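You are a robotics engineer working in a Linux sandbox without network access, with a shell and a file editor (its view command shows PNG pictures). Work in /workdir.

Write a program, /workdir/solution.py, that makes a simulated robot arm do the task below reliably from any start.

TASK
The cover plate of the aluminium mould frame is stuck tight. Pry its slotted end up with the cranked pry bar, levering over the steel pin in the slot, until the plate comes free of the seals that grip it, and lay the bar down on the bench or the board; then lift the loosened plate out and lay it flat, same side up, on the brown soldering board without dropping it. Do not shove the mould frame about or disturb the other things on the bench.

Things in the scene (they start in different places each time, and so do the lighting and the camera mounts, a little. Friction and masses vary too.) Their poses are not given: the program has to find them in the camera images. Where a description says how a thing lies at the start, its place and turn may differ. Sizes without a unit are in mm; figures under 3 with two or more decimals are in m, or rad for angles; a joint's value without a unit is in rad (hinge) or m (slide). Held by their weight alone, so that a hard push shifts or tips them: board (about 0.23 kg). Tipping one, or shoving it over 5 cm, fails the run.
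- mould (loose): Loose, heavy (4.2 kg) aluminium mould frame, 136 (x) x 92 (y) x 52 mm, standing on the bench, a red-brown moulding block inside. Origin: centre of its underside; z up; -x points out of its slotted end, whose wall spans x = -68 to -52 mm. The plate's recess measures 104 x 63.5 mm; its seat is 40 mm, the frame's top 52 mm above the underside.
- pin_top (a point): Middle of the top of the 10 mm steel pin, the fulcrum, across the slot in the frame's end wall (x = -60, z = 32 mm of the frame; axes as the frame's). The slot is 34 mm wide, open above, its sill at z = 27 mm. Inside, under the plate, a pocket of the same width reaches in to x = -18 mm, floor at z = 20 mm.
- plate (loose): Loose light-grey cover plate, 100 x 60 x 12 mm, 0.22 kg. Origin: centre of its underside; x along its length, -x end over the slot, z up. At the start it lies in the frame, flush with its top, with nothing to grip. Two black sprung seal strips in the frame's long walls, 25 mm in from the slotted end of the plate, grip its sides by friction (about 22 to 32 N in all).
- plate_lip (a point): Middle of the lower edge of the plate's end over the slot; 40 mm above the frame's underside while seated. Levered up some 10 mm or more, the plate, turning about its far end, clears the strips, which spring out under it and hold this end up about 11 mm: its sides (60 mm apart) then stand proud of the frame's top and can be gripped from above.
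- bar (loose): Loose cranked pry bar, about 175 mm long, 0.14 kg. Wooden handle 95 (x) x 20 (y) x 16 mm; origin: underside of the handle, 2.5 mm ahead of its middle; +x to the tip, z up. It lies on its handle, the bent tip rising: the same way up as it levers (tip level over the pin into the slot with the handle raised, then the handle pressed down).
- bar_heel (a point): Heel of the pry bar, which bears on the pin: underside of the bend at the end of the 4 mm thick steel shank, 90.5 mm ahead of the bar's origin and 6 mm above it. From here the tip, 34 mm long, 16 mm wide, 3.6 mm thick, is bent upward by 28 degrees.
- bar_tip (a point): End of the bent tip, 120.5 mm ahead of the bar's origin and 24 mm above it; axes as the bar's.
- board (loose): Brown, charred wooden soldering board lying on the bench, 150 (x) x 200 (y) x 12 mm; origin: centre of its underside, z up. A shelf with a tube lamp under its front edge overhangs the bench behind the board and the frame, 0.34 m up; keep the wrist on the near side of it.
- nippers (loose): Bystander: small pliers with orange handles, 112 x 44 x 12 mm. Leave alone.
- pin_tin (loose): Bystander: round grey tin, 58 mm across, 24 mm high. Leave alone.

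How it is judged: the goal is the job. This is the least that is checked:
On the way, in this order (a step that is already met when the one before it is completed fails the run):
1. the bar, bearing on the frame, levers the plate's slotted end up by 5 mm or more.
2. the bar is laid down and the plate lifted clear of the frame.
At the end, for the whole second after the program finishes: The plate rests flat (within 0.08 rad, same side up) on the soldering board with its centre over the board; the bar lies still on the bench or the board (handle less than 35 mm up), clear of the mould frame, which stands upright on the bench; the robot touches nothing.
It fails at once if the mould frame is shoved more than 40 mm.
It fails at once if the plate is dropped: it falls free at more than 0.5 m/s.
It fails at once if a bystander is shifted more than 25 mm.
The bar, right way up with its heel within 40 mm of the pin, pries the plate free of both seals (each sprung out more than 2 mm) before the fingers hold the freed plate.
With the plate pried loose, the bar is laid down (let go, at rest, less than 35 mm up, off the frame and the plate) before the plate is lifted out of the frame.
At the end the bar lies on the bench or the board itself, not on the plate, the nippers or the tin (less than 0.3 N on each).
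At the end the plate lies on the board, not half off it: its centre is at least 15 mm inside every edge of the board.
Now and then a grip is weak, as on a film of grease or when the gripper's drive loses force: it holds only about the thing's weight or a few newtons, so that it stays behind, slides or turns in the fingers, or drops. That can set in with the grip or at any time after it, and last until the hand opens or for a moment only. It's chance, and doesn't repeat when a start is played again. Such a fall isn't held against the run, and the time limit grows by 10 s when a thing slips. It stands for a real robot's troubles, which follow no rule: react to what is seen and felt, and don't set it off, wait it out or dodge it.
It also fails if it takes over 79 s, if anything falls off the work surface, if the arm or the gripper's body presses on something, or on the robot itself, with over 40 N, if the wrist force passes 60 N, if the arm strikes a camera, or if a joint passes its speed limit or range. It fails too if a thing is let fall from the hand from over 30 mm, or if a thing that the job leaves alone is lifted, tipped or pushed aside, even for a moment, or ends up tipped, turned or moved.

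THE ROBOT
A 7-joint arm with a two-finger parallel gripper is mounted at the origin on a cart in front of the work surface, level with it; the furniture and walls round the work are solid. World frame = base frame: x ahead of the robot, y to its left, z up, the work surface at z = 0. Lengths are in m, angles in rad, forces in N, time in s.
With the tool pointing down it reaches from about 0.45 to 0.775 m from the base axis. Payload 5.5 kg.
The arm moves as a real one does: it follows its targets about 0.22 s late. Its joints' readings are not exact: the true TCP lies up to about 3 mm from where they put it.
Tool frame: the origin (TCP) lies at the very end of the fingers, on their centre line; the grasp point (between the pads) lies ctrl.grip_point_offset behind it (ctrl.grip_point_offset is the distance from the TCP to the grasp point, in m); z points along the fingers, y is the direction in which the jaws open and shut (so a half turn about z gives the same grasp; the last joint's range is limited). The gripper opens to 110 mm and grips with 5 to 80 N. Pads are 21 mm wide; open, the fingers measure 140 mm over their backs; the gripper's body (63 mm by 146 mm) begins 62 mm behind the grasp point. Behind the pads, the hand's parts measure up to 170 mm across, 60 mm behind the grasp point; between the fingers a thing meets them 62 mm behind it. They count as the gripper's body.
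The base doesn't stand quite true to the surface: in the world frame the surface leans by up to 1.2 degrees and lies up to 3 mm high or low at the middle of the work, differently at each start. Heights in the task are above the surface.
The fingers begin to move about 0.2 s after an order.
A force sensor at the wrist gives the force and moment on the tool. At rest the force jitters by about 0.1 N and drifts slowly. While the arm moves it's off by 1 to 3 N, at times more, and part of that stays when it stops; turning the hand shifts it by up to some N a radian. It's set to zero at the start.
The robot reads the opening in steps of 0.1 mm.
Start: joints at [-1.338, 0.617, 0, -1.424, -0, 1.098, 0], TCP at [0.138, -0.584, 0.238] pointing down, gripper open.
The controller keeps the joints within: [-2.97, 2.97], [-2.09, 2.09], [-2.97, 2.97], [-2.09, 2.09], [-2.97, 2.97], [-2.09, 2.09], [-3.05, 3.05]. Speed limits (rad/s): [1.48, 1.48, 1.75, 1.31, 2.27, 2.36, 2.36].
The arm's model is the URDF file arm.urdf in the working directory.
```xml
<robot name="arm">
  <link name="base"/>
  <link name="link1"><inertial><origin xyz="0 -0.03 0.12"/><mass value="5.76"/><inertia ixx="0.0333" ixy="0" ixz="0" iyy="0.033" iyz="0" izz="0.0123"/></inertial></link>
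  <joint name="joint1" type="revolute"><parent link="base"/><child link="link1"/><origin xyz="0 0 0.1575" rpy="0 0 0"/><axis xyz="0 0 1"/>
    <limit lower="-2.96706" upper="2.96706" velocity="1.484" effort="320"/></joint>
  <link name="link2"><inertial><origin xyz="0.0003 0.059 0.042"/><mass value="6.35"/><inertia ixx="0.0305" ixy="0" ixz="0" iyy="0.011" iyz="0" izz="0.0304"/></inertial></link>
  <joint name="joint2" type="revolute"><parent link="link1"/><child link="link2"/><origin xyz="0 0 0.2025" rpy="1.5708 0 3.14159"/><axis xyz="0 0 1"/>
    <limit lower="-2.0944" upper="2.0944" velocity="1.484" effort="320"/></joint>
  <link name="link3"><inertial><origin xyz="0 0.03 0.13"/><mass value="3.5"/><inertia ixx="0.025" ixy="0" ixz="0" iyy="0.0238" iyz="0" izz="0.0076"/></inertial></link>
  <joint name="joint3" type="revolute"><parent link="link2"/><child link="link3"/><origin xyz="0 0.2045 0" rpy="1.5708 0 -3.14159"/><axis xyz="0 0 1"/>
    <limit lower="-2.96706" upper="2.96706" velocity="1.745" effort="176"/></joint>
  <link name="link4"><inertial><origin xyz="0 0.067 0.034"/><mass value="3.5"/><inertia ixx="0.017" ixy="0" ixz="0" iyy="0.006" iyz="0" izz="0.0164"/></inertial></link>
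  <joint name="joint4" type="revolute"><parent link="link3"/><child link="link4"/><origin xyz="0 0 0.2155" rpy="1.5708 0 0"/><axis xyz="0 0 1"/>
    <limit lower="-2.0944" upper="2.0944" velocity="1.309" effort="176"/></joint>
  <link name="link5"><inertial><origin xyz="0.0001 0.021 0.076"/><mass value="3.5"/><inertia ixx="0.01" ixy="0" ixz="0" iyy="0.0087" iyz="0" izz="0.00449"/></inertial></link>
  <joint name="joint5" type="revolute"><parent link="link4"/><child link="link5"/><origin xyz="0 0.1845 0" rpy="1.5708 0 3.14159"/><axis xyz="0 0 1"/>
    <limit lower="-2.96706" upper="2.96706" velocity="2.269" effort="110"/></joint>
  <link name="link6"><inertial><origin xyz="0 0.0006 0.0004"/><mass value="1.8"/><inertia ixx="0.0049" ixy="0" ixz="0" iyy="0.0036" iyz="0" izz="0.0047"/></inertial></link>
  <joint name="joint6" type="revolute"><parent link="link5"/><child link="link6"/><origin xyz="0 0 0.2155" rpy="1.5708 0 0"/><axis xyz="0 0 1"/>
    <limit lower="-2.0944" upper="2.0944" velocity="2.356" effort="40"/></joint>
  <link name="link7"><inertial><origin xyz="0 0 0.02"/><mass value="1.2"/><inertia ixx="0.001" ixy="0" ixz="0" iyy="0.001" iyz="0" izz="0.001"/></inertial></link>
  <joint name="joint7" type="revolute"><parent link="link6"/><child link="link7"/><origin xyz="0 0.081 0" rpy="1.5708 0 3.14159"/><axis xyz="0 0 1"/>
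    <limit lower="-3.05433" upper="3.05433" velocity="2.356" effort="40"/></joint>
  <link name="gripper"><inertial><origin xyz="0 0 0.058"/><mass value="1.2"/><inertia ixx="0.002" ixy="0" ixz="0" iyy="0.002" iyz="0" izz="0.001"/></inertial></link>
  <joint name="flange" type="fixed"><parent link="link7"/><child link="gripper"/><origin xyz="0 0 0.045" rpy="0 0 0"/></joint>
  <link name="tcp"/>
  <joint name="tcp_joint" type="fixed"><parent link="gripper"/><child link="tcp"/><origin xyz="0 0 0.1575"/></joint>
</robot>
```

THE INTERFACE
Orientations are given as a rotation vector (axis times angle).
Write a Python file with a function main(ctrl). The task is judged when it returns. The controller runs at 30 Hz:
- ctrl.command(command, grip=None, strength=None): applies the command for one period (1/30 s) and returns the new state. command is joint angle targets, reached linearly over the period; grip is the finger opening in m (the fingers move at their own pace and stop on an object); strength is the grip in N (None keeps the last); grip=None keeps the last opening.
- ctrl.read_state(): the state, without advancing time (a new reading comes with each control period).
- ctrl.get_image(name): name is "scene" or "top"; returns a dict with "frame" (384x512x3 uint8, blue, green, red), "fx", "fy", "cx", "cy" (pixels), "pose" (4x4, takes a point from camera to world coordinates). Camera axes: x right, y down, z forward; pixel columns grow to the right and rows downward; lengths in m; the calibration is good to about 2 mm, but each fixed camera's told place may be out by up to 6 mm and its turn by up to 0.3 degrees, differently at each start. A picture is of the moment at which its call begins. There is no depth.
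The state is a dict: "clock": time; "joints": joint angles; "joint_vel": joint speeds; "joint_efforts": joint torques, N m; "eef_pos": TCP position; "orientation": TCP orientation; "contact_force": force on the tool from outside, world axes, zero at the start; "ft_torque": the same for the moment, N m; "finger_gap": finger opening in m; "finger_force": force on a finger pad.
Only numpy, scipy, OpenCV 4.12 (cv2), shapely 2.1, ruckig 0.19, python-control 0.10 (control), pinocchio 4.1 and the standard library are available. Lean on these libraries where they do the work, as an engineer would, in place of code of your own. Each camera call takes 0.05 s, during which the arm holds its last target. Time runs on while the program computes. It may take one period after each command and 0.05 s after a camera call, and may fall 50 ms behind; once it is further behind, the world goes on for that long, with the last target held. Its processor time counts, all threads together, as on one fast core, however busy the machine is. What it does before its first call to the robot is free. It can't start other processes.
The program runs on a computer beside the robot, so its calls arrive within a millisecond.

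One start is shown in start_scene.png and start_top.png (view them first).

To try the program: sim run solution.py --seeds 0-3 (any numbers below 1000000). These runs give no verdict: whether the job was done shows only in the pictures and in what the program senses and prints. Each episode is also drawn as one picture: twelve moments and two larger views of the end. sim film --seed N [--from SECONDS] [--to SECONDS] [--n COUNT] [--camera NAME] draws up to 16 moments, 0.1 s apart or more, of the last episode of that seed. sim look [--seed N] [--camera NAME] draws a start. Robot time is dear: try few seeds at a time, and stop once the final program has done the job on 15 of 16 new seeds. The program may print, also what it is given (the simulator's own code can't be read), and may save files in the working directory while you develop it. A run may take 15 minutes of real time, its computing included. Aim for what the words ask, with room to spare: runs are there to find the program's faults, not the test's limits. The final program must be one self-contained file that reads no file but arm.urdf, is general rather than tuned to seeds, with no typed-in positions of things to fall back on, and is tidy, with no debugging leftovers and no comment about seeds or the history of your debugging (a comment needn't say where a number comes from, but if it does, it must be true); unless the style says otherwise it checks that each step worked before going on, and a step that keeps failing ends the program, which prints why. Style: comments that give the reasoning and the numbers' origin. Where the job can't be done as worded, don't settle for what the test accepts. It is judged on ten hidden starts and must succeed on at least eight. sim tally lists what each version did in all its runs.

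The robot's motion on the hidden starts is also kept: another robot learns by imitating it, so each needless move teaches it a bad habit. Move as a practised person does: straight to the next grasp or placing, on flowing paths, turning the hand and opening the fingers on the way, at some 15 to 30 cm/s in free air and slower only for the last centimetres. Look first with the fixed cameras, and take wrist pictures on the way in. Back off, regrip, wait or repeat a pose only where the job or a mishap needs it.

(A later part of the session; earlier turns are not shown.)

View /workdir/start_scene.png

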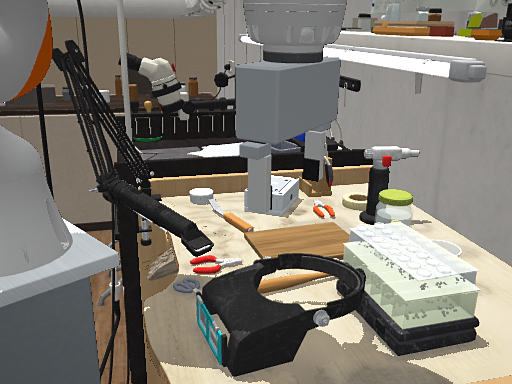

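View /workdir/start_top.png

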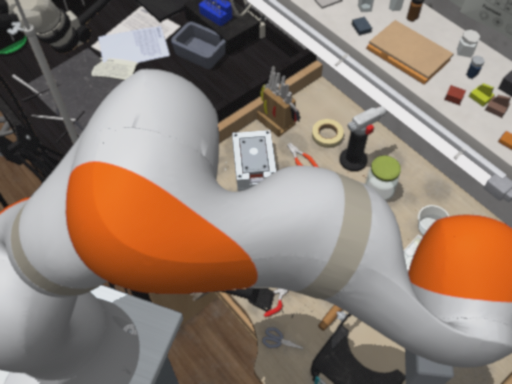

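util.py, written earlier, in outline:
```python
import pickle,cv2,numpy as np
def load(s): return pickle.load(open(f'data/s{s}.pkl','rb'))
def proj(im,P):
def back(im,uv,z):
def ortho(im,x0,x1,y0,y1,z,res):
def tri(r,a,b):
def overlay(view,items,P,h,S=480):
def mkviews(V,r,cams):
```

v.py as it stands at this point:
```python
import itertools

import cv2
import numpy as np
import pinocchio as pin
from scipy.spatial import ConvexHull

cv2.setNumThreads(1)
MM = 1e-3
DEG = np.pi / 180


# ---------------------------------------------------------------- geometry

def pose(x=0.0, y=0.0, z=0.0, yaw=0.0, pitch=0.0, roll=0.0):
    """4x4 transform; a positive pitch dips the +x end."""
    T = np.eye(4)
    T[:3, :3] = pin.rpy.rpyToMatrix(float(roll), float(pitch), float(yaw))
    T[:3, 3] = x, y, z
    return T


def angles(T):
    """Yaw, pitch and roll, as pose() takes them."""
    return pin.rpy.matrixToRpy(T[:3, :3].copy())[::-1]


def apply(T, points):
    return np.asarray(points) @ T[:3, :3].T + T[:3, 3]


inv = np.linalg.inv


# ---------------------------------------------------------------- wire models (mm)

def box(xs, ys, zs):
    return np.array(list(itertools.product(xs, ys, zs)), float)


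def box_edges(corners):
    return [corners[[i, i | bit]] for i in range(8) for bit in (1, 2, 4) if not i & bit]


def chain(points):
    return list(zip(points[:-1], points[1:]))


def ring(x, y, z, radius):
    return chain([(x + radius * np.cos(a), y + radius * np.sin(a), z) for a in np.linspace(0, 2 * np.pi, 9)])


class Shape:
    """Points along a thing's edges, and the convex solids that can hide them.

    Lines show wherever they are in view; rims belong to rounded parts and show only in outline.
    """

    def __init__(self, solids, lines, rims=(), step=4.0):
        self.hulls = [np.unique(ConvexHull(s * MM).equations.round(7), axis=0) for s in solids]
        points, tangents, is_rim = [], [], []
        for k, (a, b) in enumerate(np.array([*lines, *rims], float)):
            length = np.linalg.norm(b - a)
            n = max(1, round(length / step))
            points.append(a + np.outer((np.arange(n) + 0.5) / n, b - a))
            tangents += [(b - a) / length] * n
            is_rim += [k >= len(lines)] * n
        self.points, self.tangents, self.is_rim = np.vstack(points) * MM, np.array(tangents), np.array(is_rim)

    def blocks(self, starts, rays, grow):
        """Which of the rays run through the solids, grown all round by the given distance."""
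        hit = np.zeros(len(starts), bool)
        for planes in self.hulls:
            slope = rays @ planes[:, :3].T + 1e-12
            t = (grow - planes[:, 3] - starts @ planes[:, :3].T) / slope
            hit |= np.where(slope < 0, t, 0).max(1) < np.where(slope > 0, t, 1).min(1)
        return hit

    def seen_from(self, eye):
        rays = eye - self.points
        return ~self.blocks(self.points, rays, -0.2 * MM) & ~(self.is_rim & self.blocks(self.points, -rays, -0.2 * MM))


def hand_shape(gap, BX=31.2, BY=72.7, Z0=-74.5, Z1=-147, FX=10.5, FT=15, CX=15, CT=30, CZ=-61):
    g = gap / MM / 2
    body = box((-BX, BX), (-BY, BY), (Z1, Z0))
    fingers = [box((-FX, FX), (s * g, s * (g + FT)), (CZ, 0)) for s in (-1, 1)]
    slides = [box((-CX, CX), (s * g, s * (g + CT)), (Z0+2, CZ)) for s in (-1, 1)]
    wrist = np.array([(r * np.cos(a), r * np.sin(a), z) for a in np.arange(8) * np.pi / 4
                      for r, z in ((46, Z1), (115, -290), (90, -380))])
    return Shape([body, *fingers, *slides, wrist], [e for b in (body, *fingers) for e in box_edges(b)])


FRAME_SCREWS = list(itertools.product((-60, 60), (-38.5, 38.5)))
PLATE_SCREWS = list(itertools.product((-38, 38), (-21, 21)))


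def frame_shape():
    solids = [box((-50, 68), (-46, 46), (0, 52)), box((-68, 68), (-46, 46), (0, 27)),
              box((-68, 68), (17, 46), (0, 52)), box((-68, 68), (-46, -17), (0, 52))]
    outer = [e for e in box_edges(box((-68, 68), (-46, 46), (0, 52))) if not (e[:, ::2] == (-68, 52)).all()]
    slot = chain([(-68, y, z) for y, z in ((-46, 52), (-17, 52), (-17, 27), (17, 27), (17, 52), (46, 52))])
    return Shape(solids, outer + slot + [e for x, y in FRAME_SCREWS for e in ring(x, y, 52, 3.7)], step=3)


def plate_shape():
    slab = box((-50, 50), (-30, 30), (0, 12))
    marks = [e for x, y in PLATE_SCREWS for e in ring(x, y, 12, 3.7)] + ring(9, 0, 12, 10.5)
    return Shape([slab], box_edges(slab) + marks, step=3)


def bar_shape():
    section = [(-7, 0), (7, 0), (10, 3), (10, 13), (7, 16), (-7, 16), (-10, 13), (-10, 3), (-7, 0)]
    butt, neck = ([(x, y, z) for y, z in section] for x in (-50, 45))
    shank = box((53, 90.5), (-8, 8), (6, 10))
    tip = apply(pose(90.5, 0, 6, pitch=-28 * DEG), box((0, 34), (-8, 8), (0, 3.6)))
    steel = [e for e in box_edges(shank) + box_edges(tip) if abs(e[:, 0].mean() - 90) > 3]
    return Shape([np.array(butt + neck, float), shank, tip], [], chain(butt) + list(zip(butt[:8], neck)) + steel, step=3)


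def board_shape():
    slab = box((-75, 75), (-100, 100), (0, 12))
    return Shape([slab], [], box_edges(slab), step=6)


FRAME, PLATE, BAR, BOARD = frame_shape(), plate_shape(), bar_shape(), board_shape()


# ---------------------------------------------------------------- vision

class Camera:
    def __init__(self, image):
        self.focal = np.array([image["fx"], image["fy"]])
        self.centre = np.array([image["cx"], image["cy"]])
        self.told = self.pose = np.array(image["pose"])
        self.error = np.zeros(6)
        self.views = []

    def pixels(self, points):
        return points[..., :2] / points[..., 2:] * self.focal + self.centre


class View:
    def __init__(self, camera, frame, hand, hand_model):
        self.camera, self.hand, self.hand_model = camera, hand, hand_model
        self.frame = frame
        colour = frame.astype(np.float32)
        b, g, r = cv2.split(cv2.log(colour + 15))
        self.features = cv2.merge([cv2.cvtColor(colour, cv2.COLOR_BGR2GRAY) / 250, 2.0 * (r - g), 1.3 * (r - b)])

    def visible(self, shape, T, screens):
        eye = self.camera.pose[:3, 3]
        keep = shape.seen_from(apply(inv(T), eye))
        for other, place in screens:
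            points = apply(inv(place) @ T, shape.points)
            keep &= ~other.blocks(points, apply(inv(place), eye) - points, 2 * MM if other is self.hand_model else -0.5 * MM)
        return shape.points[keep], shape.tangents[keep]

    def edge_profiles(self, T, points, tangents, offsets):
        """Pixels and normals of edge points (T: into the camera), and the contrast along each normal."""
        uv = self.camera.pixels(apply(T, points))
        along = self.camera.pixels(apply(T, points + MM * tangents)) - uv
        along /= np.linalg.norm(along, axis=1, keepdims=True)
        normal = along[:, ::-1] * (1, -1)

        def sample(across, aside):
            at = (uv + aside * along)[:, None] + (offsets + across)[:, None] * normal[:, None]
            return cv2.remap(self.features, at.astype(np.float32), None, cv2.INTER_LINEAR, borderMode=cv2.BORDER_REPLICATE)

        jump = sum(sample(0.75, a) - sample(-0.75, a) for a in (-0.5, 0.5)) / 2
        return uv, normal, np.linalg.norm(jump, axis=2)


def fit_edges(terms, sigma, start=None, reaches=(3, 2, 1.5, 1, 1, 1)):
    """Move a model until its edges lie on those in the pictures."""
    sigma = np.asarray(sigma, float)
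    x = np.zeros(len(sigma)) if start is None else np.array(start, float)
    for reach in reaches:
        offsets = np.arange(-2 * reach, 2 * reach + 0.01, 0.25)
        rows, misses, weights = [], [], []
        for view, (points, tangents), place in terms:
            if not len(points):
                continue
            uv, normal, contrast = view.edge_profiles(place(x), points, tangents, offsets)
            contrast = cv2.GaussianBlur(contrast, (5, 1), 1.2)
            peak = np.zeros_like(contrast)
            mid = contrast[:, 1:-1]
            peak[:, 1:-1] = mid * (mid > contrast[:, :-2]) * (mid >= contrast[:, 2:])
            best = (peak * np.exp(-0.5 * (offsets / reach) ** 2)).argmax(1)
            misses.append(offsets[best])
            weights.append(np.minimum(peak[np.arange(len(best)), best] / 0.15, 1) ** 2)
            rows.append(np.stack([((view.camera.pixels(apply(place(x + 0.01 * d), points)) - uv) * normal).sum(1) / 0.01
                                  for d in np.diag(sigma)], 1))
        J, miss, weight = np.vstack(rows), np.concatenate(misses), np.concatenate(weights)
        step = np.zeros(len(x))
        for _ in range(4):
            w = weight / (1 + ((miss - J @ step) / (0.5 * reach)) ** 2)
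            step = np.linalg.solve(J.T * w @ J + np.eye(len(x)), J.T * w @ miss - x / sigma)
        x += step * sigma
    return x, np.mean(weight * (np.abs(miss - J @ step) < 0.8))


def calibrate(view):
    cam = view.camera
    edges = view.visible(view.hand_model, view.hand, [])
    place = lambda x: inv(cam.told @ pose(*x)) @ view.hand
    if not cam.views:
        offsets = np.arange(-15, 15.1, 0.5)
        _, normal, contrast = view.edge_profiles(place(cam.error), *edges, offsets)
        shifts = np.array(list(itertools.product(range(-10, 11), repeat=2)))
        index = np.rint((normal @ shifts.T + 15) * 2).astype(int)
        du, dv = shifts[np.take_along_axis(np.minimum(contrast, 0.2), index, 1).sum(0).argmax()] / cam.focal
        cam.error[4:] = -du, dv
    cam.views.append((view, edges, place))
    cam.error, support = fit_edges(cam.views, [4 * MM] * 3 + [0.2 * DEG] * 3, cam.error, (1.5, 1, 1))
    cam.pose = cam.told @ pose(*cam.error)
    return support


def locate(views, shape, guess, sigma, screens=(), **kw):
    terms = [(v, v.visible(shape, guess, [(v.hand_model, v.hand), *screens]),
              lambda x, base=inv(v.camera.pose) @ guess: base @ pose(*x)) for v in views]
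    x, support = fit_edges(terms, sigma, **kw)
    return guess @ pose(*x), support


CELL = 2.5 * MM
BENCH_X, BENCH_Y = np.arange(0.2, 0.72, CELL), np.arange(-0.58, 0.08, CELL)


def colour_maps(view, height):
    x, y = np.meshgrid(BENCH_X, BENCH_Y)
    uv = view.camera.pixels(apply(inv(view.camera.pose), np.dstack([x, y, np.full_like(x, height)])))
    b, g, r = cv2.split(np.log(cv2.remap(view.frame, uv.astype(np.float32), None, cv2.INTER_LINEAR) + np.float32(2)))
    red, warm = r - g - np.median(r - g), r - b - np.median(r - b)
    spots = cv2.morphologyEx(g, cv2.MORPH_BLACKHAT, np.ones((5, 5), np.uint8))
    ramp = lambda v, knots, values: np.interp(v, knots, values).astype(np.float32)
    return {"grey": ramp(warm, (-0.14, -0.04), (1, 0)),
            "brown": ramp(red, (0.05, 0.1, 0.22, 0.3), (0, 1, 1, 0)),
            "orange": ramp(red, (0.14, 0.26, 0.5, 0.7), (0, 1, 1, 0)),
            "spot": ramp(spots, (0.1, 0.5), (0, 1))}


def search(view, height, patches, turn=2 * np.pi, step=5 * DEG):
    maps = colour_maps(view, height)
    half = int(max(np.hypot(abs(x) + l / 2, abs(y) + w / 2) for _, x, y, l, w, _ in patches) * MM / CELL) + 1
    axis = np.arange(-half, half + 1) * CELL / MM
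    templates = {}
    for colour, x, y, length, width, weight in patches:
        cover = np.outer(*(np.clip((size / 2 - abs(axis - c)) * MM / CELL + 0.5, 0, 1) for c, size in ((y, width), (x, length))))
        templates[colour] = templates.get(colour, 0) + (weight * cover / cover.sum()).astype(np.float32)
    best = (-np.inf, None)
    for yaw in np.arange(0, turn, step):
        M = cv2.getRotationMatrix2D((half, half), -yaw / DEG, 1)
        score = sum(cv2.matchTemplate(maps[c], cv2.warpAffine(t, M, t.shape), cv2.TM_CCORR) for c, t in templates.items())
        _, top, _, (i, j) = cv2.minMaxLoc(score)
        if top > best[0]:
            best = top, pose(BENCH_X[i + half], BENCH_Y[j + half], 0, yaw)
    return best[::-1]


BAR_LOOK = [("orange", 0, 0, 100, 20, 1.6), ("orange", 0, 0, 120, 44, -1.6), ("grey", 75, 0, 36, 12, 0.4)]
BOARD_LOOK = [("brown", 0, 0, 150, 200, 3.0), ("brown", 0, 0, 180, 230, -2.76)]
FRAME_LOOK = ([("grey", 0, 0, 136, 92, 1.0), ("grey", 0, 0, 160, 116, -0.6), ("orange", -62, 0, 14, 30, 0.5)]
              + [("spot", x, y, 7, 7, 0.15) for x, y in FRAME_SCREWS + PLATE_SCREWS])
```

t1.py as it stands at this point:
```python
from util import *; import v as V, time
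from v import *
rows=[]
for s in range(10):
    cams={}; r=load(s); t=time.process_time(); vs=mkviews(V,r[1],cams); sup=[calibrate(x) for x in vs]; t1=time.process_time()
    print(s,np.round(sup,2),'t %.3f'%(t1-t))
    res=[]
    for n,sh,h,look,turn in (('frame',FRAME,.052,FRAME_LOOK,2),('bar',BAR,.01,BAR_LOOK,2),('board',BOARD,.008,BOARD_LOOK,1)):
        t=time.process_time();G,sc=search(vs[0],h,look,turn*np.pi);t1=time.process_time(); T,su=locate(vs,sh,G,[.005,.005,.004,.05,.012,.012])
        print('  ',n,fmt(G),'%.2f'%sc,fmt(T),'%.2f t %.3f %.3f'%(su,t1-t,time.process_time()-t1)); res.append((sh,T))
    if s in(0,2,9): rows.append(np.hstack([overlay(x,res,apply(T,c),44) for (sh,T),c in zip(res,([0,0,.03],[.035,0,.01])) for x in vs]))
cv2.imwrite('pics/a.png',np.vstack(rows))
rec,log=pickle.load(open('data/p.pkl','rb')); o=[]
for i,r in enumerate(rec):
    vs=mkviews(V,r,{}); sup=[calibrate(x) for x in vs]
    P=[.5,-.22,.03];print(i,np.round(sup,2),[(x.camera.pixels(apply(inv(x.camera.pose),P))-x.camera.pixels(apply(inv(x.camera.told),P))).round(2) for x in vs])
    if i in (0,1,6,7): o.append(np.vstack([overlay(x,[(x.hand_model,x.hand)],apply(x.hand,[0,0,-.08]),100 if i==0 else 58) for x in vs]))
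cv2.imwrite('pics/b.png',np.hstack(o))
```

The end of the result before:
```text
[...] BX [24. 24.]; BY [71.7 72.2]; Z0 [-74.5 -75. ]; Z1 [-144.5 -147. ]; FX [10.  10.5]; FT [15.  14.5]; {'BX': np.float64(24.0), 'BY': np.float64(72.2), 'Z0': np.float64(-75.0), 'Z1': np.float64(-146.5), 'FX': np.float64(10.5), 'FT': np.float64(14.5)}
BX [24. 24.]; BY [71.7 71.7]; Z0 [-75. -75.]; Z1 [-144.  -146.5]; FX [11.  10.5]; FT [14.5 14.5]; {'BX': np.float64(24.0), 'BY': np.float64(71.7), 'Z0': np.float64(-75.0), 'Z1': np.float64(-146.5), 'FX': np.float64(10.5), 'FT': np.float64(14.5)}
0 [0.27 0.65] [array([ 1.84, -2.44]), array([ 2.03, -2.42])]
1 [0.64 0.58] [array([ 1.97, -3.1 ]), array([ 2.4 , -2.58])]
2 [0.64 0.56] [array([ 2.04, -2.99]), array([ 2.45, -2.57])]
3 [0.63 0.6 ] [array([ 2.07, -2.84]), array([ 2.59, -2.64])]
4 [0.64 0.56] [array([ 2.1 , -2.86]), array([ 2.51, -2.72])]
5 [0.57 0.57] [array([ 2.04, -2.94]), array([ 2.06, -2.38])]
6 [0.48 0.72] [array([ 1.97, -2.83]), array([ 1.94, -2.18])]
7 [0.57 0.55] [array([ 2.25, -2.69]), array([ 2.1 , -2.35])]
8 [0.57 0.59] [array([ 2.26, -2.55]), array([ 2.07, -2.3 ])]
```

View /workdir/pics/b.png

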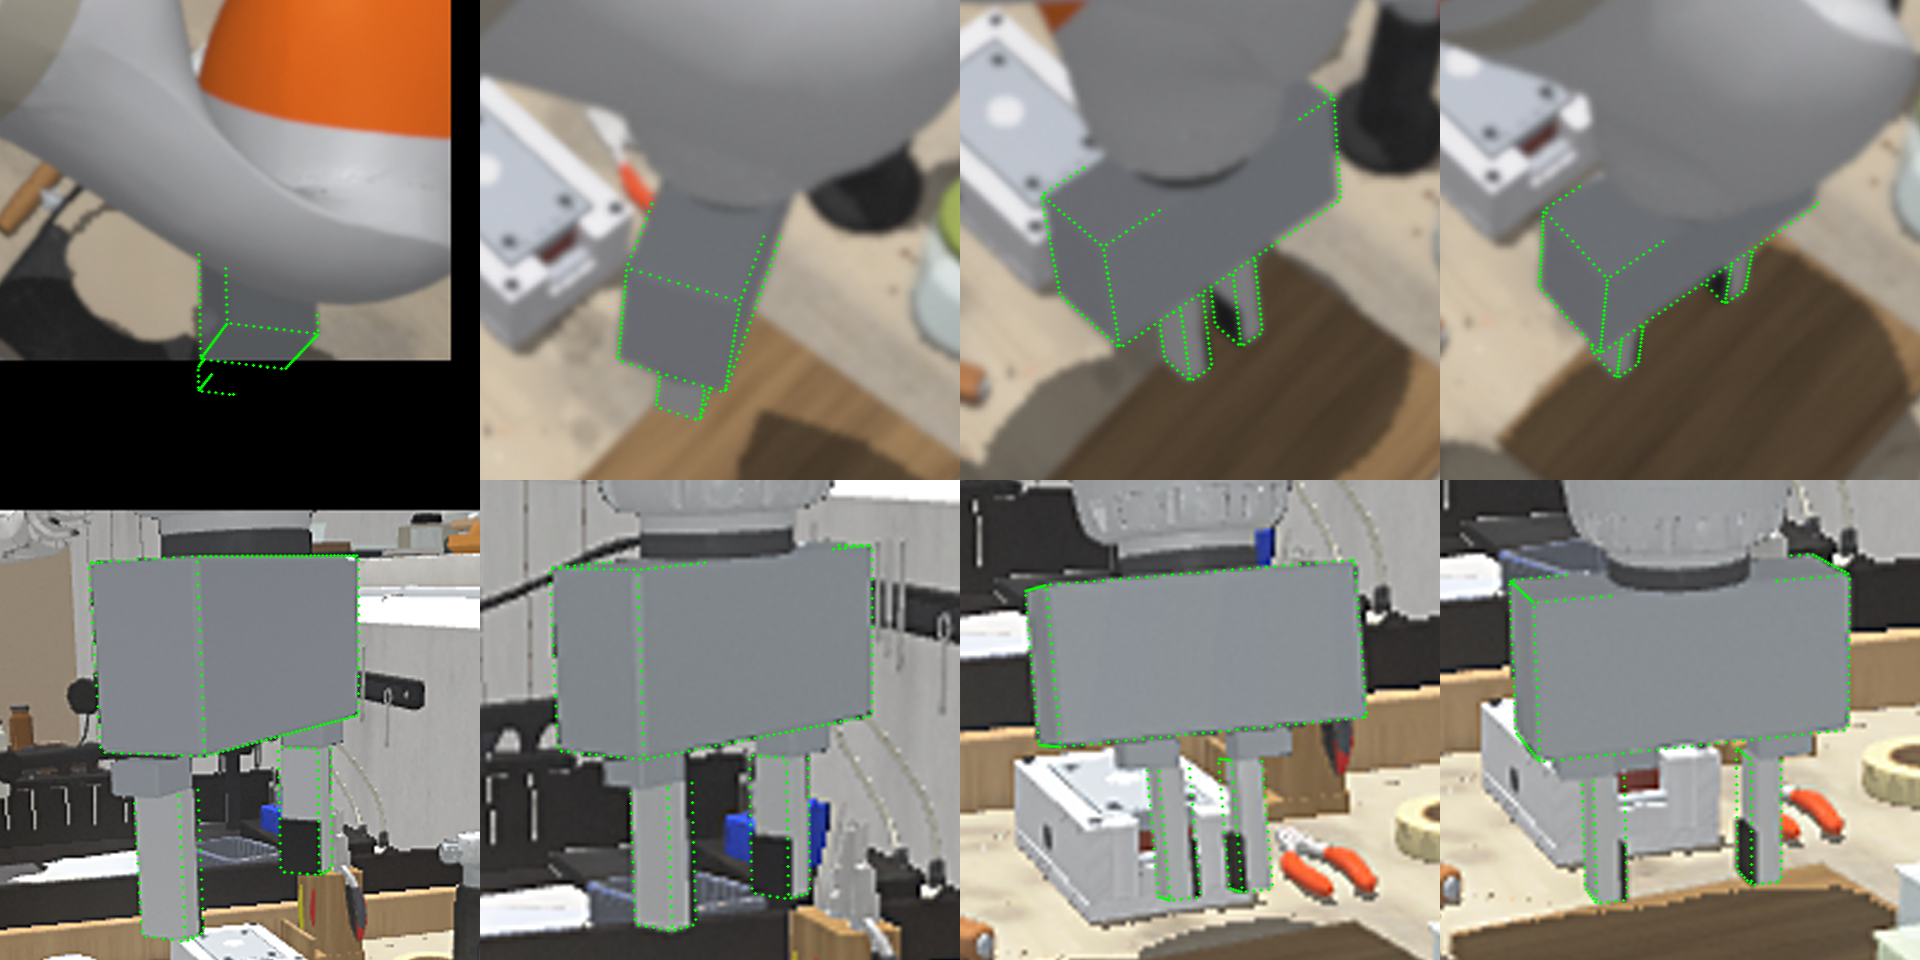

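```bash
cd /workdir; python3 - <<'E'
import re
s=open('v.py').read()
a=s.index('def hand_shape'); b=s.index('FRAME_SCREWS =')
s=s[:a]+'''def hand_shape(gap):
    g = gap / MM / 2
    body = box((-24, 24), (-72, 72), (-146.5, -75))
    pads, fingers, slides = ([box((-x, x), (s * (g + y0), s * (g + y1)), zs) for s in (-1, 1)] for x, y0, y1, zs in
                             ((10.5, 0, 2.5, (-25, 0)), (10.5, 2.5, 14.5, (-62, 0)), (13, 2.5, 28, (-75, -62))))
    wrist = np.array([(r * np.cos(a), r * np.sin(a), z) for a in np.arange(8) * np.pi / 4
                      for r, z in ((46, -147), (115, -290), (90, -380))])
    return Shape([body, *pads, *fingers, *slides, wrist], box_edges(body),
                 [e for part in pads + fingers for e in box_edges(part)], step=3)


'''+s[b:]
s=s.replace('''("orange", -62, 0, 14, 30, 0.5)]''','''("orange", -62, 0, 14, 30, 0.3), ("spot", 0, 0, 136, 92, -1.2)]''')
open('v.py','w').write(s)
s=open('t1.py').read()
s=s.replace("    if s in(0,2,9)","    P,su=locate(vs,PLATE,res[0][1]@pose(z=.04),[.002,.002,.003,.03,.05,.05],[(FRAME_OPEN,res[0][1])],reaches=(1.5,1,1));print('   plate',fmt(inv(res[0][1])@P),su);res.append((PLATE,P))\n    if s in(0,2,9)")
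s=s.replace("rows=[]\n","rows=[]\nFRAME_OPEN=Shape([box((-68,68),(31.7,46),(0,52)),box((-68,68),(-31.7,-46),(0,52)),box((-68,-52),(17,46),(0,52)),box((-68,-52),(-17,-46),(0,52))],ring(0,0,0,1))\n",1)
open('t1.py','w').write(s)
E
OMP_NUM_THREADS=1 python3 t1.py
```

View /workdir/pics/a.png

```text
0 [0.58 0.72] t 0.032
   frame [ 537.5 -205.     0. ][60. -0.  0.] 0.90 [ 538.3 -203.8    0. ][61.2 -0.5 -0.3] 0.86 t 0.121 0.020
   bar [ 392.5 -187.5    0. ][90. -0.  0.] 1.21 [ 391.6 -185.8    1.8][91.3 -0.3  0.2] 0.85 t 0.082 0.011
   board [ 412.5 -392.5    0. ][70. -0.  0.] 0.94 [ 414.3 -392.2   -1.1][68.5  0.2  1.1] 0.72 t 0.063 0.010
   plate [-0.1  0.2 40.7][ 0.5 -1.3 -4.4] 0.73579305
1 [0.6  0.88] t 0.023
   frame [ 515.  -142.5    0. ][70. -0.  0.] 0.90 [ 516.2 -141.8   -2.1][69.8  0.3  0.5] 0.87 t 0.117 0.019
   bar [ 385.  -217.5    0. ][95. -0.  0.] 1.20 [ 385.1 -217.1    0.8][94.1 -0.1  0.2] 0.87 t 0.080 0.010
   board [ 412.5 -380.     0. ][65. -0.  0.] 0.95 [ 415.5 -380.1   -2. ][64.7  0.3  1.3] 0.58 t 0.063 0.010
   plate [-0.3 -0.4 40.6][ 0.5 -1.5 -4.8] 0.5789607
2 [0.63 0.76] t 0.025
   frame [ 500.  -187.5    0. ][15. -0.  0.] 0.96 [ 502.6 -186.2   -2.7][14.4 -0.6  0.8] 0.88 t 0.117 0.018
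   bar [ 375.  -187.5    0. ][80. -0.  0.] 1.15 [ 375.5 -184.9    1. ][80.9 -0.4  0.1] 0.73 t 0.077 0.010
   board [ 415.  -387.5    0. ][70. -0.  0.] 0.94 [ 418.7 -387.9   -4.2][69.8  0.3  0.6] 0.71 t 0.063 0.010
   plate [-0.7 -1.8 41.3][-0.5 -0.7  3.8] 0.6436568
3 [0.56 0.72] t 0.023
   frame [ 522.5 -160.     0. ][45. -0.  0.] 0.93 [ 527.9 -159.4   -3.5][45.7 -0.8 -0.8] 0.62 t 0.120 0.019
   bar [ 382.5 -215.     0. ][95. -0.  0.] 1.06 [ 383.  -215.2   -0.8][92.9 -0.4  0.2] 0.66 t 0.081 0.012
   board [ 412.5 -392.5    0. ][80. -0.  0.] 0.94 [ 416.9 -394.1   -4.2][79.4  0.6 -0.5] 0.59 t 0.064 0.010
   plate [-2.  -0.9 43.2][ 0.3 -2.4 -0.3] 0.58020365
4 [0.53 0.8 ] t 0.023
   frame [ 515. -165.    0.][20. -0.  0.] 1.00 [ 516.1 -164.1   -2.5][18.9  0.6  0.1] 0.92 t 0.118 0.019
   bar [ 392.5 -192.5    0. ][90. -0.  0.] 1.17 [ 394.6 -190.7    1.5][92.3  0.1  0.2] 0.81 t 0.080 0.011
   board [ 417.5 -380.     0. ][60. -0.  0.] 0.93 [ 422.3 -380.2   -1.9][61.9 -0.6  0.5] 0.53 t 0.065 0.011
   plate [-0.6 -0.4 40.9][1.5 0.3 3.6] 0.6174478
5 [0.57 0.79] t 0.025
   frame [ 505. -180.    0.][45. -0.  0.] 0.92 [ 509.4 -179.4   -3.2][46.7 -0.1  0.5] 0.81 t 0.120 0.019
   bar [ 370. -170.    0.][85. -0.  0.] 1.17 [ 372.3 -168.8   -0.7][84.9 -0.5  0.1] 0.69 t 0.082 0.011
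   board [ 412.5 -372.5    0. ][75. -0.  0.] 0.95 [ 419.8 -372.4   -5.2][75.3  0.3  0.3] 0.62 t 0.064 0.010
   plate [-1.5  0.6 42.8][-0.  -3.1 -0.2] 0.65395546
6 [0.61 0.84] t 0.023
   frame [ 550.  -177.5    0. ][55. -0.  0.] 0.84 [ 548.7 -177.7    0.3][55.4  0.4  0.2] 0.87 t 0.121 0.020
   bar [ 387.5 -212.5    0. ][105.  -0.   0.] 0.95 [ 387.2 -213.8    3.7][104.7  -0.5   0.2] 0.76 t 0.077 0.011
   board [ 397.5 -372.5    0. ][75. -0.  0.] 0.95 [ 397.2 -372.4    2.2][74.3  0.6  1.4] 0.63 t 0.063 0.010
   plate [-0.1 -0.4 41.4][ 0.4 -1.5 -6. ] 0.7138692
7 [0.52 0.64] t 0.025
   frame [ 530. -145.    0.][40. -0.  0.] 0.95 [ 534.4 -143.4   -0.8][39.2 -1.1  0.5] 0.75 t 0.119 0.020
   bar [ 400.  -207.5    0. ][90. -0.  0.] 1.18 [ 402.6 -205.1    0.3][91.6 -0.6  0.1] 0.68 t 0.083 0.011
   board [ 405. -400.    0.][70. -0.  0.] 0.92 [ 409.8 -398.8   -3.3][67.8 -0.2  0.6] 0.65 t 0.067 0.010
   plate [-2.2  1.1 42. ][0.2 0.4 1.4] 0.65243876
8 [0.55 0.86] t 0.022
   frame [ 500.  -182.5    0. ][55. -0.  0.] 0.95 [ 502.8 -183.2   -2.5][53.5  0.1 -0.8] 0.69 t 0.119 0.019
   bar [ 377.5 -202.5    0. ][85. -0.  0.] 1.17 [ 373.8 -204.1    4.6][84.1  0.1  0.1] 0.68 t 0.078 0.011
   board [ 437.5 -375.     0. ][65. -0.  0.] 0.94 [ 441.8 -375.7   -0.2][65.7  1.6 -0.2] 0.62 t 0.066 0.010
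   plate [-0.8 -0.5 42.8][ 1.4 -2.4  0.4] 0.57158697
9 [0.52 0.8 ] t 0.029
   frame [ 512.5 -210.     0. ][60. -0.  0.] 0.82 [ 514.5 -211.3   -2.6][57.5  0.3 -0.1] 0.82 t 0.119 0.020
   bar [ 370.  -197.5    0. ][80. -0.  0.] 1.19 [ 371.7 -197.5    0.8][79.6  0.3  0.1] 0.69 t 0.080 0.011
   board [ 395. -380.    0.][75. -0.  0.] 0.95 [ 397.8 -380.9   -0.9][74.8  0.   1. ] 0.56 t 0.066 0.010
   plate [-0.4  0.3 41.9][ 0.6 -1.2 -5.2] 0.6775022
0 [0.29 0.72] [array([ 1.88, -2.61]), array([ 1.63, -2.41])]
1 [0.65 0.67] [array([ 1.88, -3.13]), array([ 2.23, -2.62])]
2 [0.65 0.69] [array([ 2.02, -3.05]), array([ 2.35, -2.59])]
3 [0.63 0.69] [array([ 2.1 , -2.81]), array([ 2.47, -2.73])]
4 [0.66 0.65] [array([ 2.13, -2.93]), array([ 2.44, -2.76])]
5 [0.62 0.67] [array([ 2.11, -3.01]), array([ 2.1 , -2.45])]
6 [0.51 0.85] [array([ 2.07, -2.93]), array([ 1.95, -2.24])]
7 [0.62 0.65] [array([ 2.35, -2.74]), array([ 2.11, -2.39])]
8 [0.6  0.69] [array([ 2.38, -2.6 ]), array([ 2.09, -2.33])]
```

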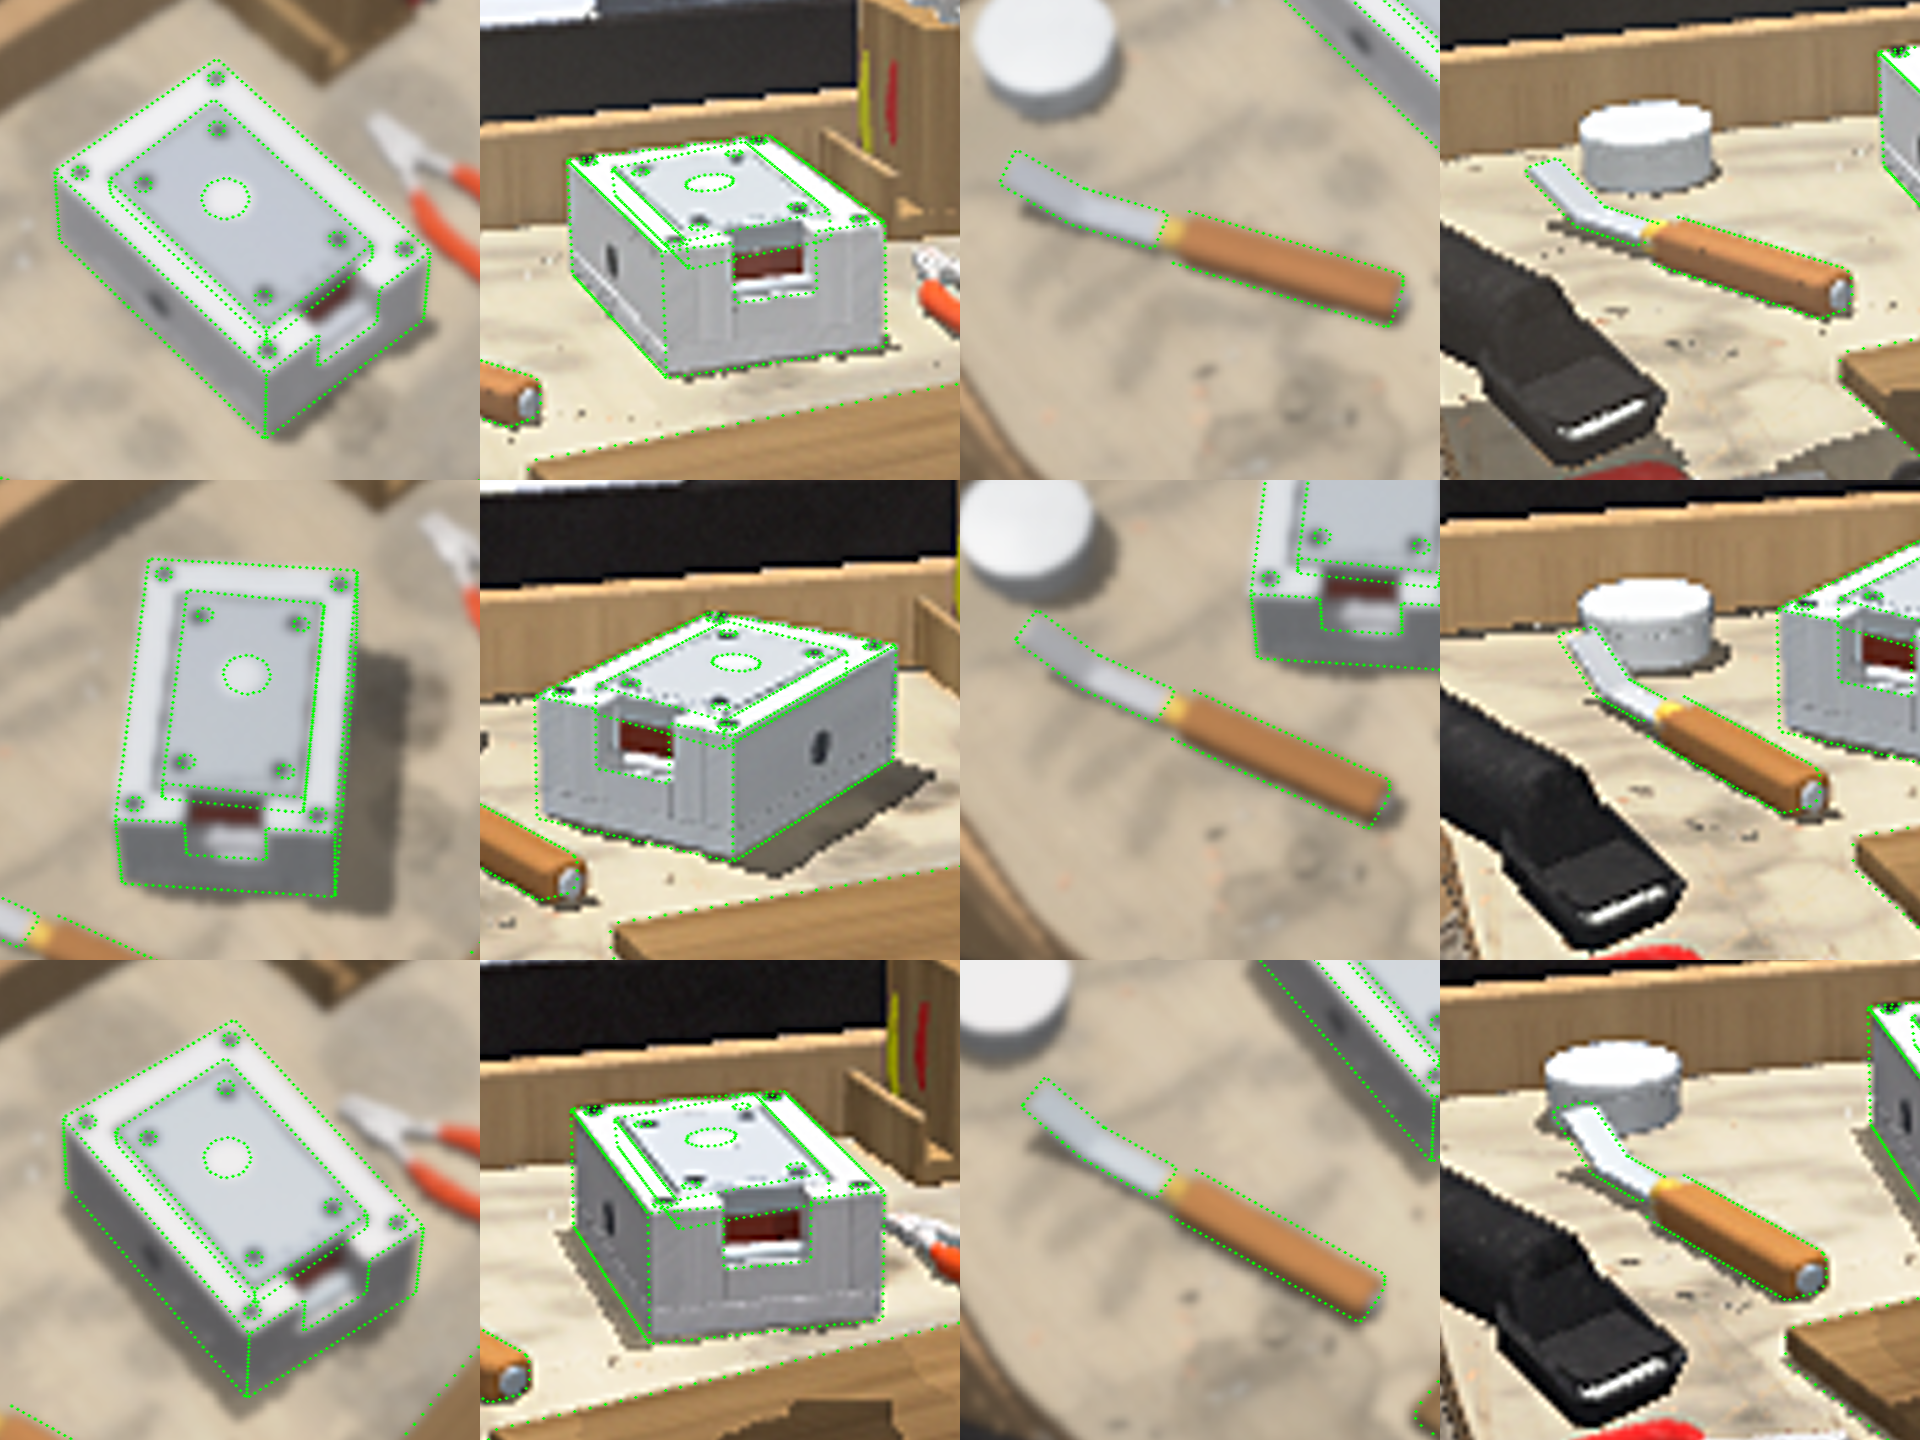

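```bash
cd /workdir; cat > t3.py <<'E'
from util import *; import v as V
from v import *
import matplotlib; matplotlib.use('Agg'); import matplotlib.pyplot as plt
A=[[] for _ in range(4)]
def rect(x,T,P):
    uv=x.camera.pixels(apply(inv(x.camera.pose)@T,P)).astype('f4'); return cv2.remap(x.frame,uv,None,cv2.INTER_CUBIC).astype('f4')
X,Y=np.meshgrid(np.arange(-80,80.1,.25),np.arange(-60,60.1,.25));X2,Y2=np.meshgrid(np.arange(-65,135.1,.25),np.arange(-25,25.1,.25));Y3,Z3=np.meshgrid(np.arange(-55,55.1,.25),np.arange(-10,60.1,.25))
for s in range(10):
  for i in(1,2):
    vs=mkviews(V,load(s)[i],{}); [calibrate(x) for x in vs]
    sg=[.005,.005,.004,.05,.012,.012]
    F,_=locate(vs,FRAME,search(vs[0],.052,FRAME_LOOK)[0],sg); B,_=locate(vs,BAR,search(vs[0],.01,BAR_LOOK)[0],sg)
    F0=locate(vs[:1],FRAME,F,[.002,.002,1e-5,.02,1e-4,1e-4],reaches=(1,1,1))[0];F1=locate(vs[1:],FRAME,F,[.002,.002,.002,.02,1e-4,1e-4],reaches=(1,1,1))[0]
    B0=locate(vs[:1],BAR,B,[.002,.002,1e-5,.02,1e-4,1e-4],reaches=(1,1,1))[0]
    print(s,i,fmt(F),fmt(B),(F1-F0)[:3,3].round(4)*1e3)
    A[0].append(rect(vs[0],F0,np.dstack([X,Y,0*X+52])*MM));A[1].append(rect(vs[0],B0,np.dstack([X2,Y2,8+np.maximum(X2-90,0)*.53])*MM))
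    A[2].append(rect(vs[1],F1,np.dstack([0*Y3-68,Y3,Z3])*MM));A[3].append(rect(vs[1],F1,np.dstack([0*Y3-50,Y3,Z3])*MM))
f,a=plt.subplots(2,2,figsize=(20,14))
for ax,im,e in zip(a.flat,A,([-80,80,-60,60],[-65,135,-25,25],[-55,55,-10,60],[-55,55,-10,60])):
    ax.imshow(np.mean(im,0)[...,::-1].astype('u1'),extent=e,origin='lower');ax.set_xticks(np.arange(e[0]//10*10+10,e[1],10));ax.grid(alpha=.3)
plt.tight_layout();plt.savefig('pics/a.png',dpi=90)
g=np.mean(A[0],0)[...,1]
for x,y in FRAME_SCREWS+PLATE_SCREWS:
    m=np.hypot(X-x,Y-y)<5.5; w=np.maximum(np.percentile(g[m],40)-g,0)*m; print(x,y,((w*X).sum()/w.sum()).round(1),((w*Y).sum()/w.sum()).round(1))
E
OMP_NUM_THREADS=1 python3 t3.py
```

View /workdir/pics/a.png

```text
0 1 [ 538.3 -203.8    0. ][61.2 -0.5 -0.3] [ 391.6 -185.8    1.8][91.3 -0.3  0.2] [ 0.9  1.7 -0.4]
0 2 [ 537.  -206.     1.4][61.2 -0.5 -0.2] [ 391.4 -188.     3.3][91.6 -0.3  0.2] [ 1.7  0.8 -0.5]
1 1 [ 516.2 -141.8   -2.1][69.8  0.3  0.5] [ 385.1 -217.1    0.8][94.1 -0.1  0.2] [ 2.4  1.2 -0.8]
1 2 [ 514.5 -144.2   -0.6][69.8  0.6  0.7] [ 383.1 -219.2    3.2][94.  -0.   0.3] [ 3.2  0.4 -1. ]
2 1 [ 502.6 -186.2   -2.7][14.4 -0.6  0.8] [ 375.5 -184.9    1. ][80.9 -0.4  0.1] [ 2.5  0.5 -0.2]
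2 2 [ 500.8 -188.8   -1. ][14.4 -0.5  0.8] [ 374.8 -187.8    2.5][80.8 -0.3  0.2] [ 2.1  0.8 -0.3]
3 1 [ 527.9 -159.4   -3.5][45.7 -0.8 -0.8] [ 383.  -215.2   -0.8][92.9 -0.4  0.2] [ 4.  -1.5  0.3]
3 2 [ 528.1 -162.4   -3. ][45.5 -0.6 -0.6] [ 386.2 -217.4   -2.3][93.7 -0.3  0.3] [ 3.1 -0.   0.4]
4 1 [ 516.1 -164.1   -2.5][18.9  0.6  0.1] [ 394.6 -190.7    1.5][92.3  0.1  0.2] [ 2.   0.2 -0.1]
4 2 [ 512.7 -167.4    0.4][18.9  0.8  0. ] [ 393.2 -193.9    3.4][92.2  0.3  0.2] [ 2.   0.7 -0.3]
5 1 [ 509.4 -179.4   -3.2][46.7 -0.1  0.5] [ 372.3 -168.8   -0.7][84.9 -0.5  0.1] [ 1.8 -1.1  0.4]
5 2 [ 507.8 -182.    -0.9][46.4  0.1  0.1] [ 370.2 -172.3    2.2][84.3 -0.7  0.2] [ 1.9 -0.1  0. ]
6 1 [ 548.7 -177.7    0.3][55.4  0.4  0.2] [ 387.2 -213.8    3.7][104.7  -0.5   0.2] [ 2.9  0.6 -0.6]
6 2 [ 548.7 -180.5    1.1][55.2  0.3  0.1] [ 387.8 -216.2    3.9][104.4  -0.3   0.3] [ 3.2  0.5 -0.6]
7 1 [ 534.4 -143.4   -0.8][39.2 -1.1  0.5] [ 402.6 -205.1    0.3][91.6 -0.6  0.1] [ 3.2 -0.   0.9]
7 2 [ 531.7 -146.5    2.3][39.1 -0.5  0.3] [ 399.3 -208.3    2.8][90.5 -0.5  0.2] [ 2.6  0.8 -0. ]
8 1 [ 502.8 -183.2   -2.5][53.5  0.1 -0.8] [ 373.8 -204.1    4.6][84.1  0.1  0.1] [ 3.5 -2.1  0. ]
8 2 [ 501.8 -187.4   -1. ][53.6  0.4 -0.5] [ 377.2 -207.6    2.5][85.6 -0.5  0.2] [ 4.  -0.4 -0.6]
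9 1 [ 514.5 -211.3   -2.6][57.5  0.3 -0.1] [ 371.7 -197.5    0.8][79.6  0.3  0.1] [ 2.6 -0.3 -0.7]
9 2 [ 513.2 -213.6   -1.3][57.1  1.1 -0.2] [ 372.6 -199.1   -0. ][79.3  0.5  0.1] [ 2.5  1.4 -0.8]
-60 -38.5 -60.3 -38.7
-60 38.5 -60.4 38.3
60 -38.5 59.9 -38.5
60 38.5 60.0 38.6
-38 -21 -38.6 -21.1
-38 21 -38.6 20.7
38 -21 37.6 -20.8
38 21 37.7 21.1
```

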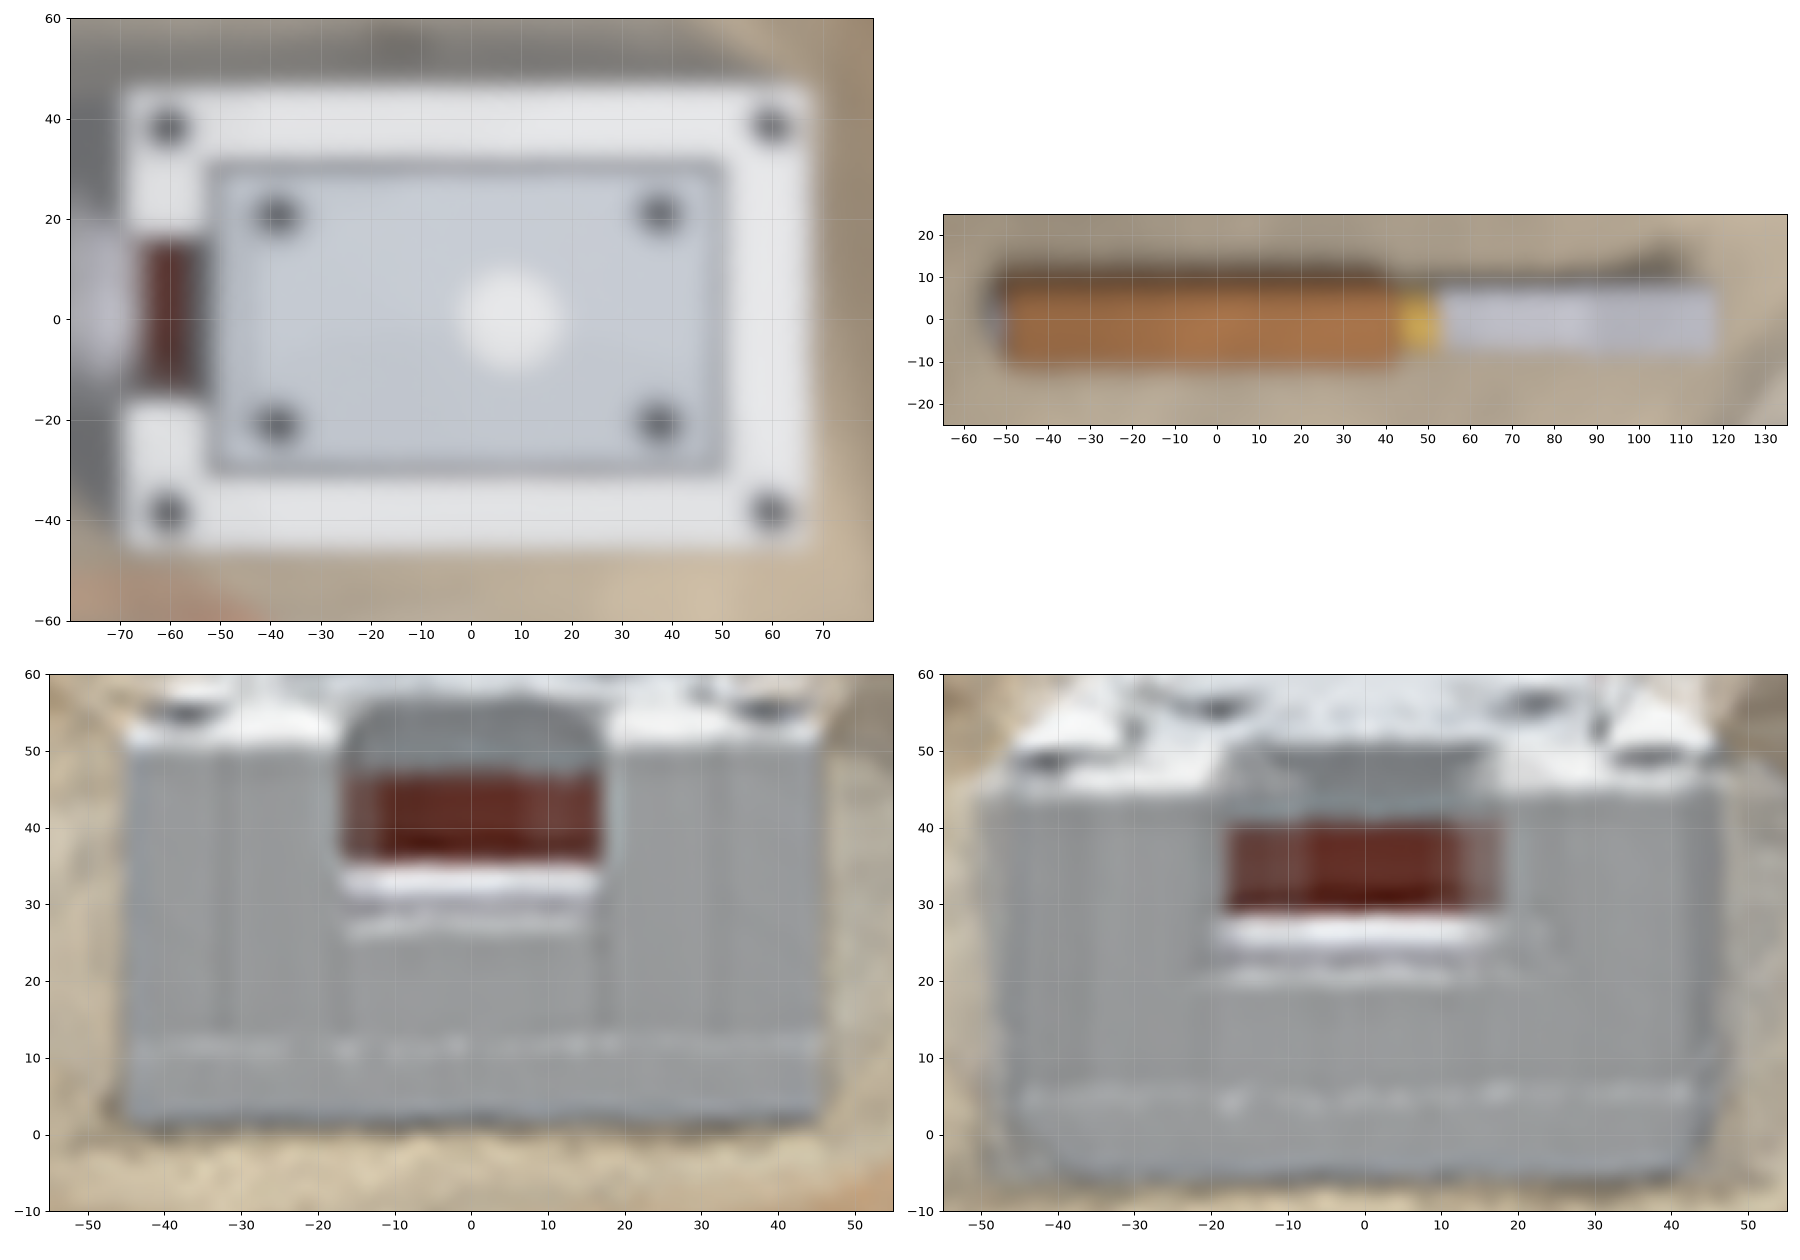

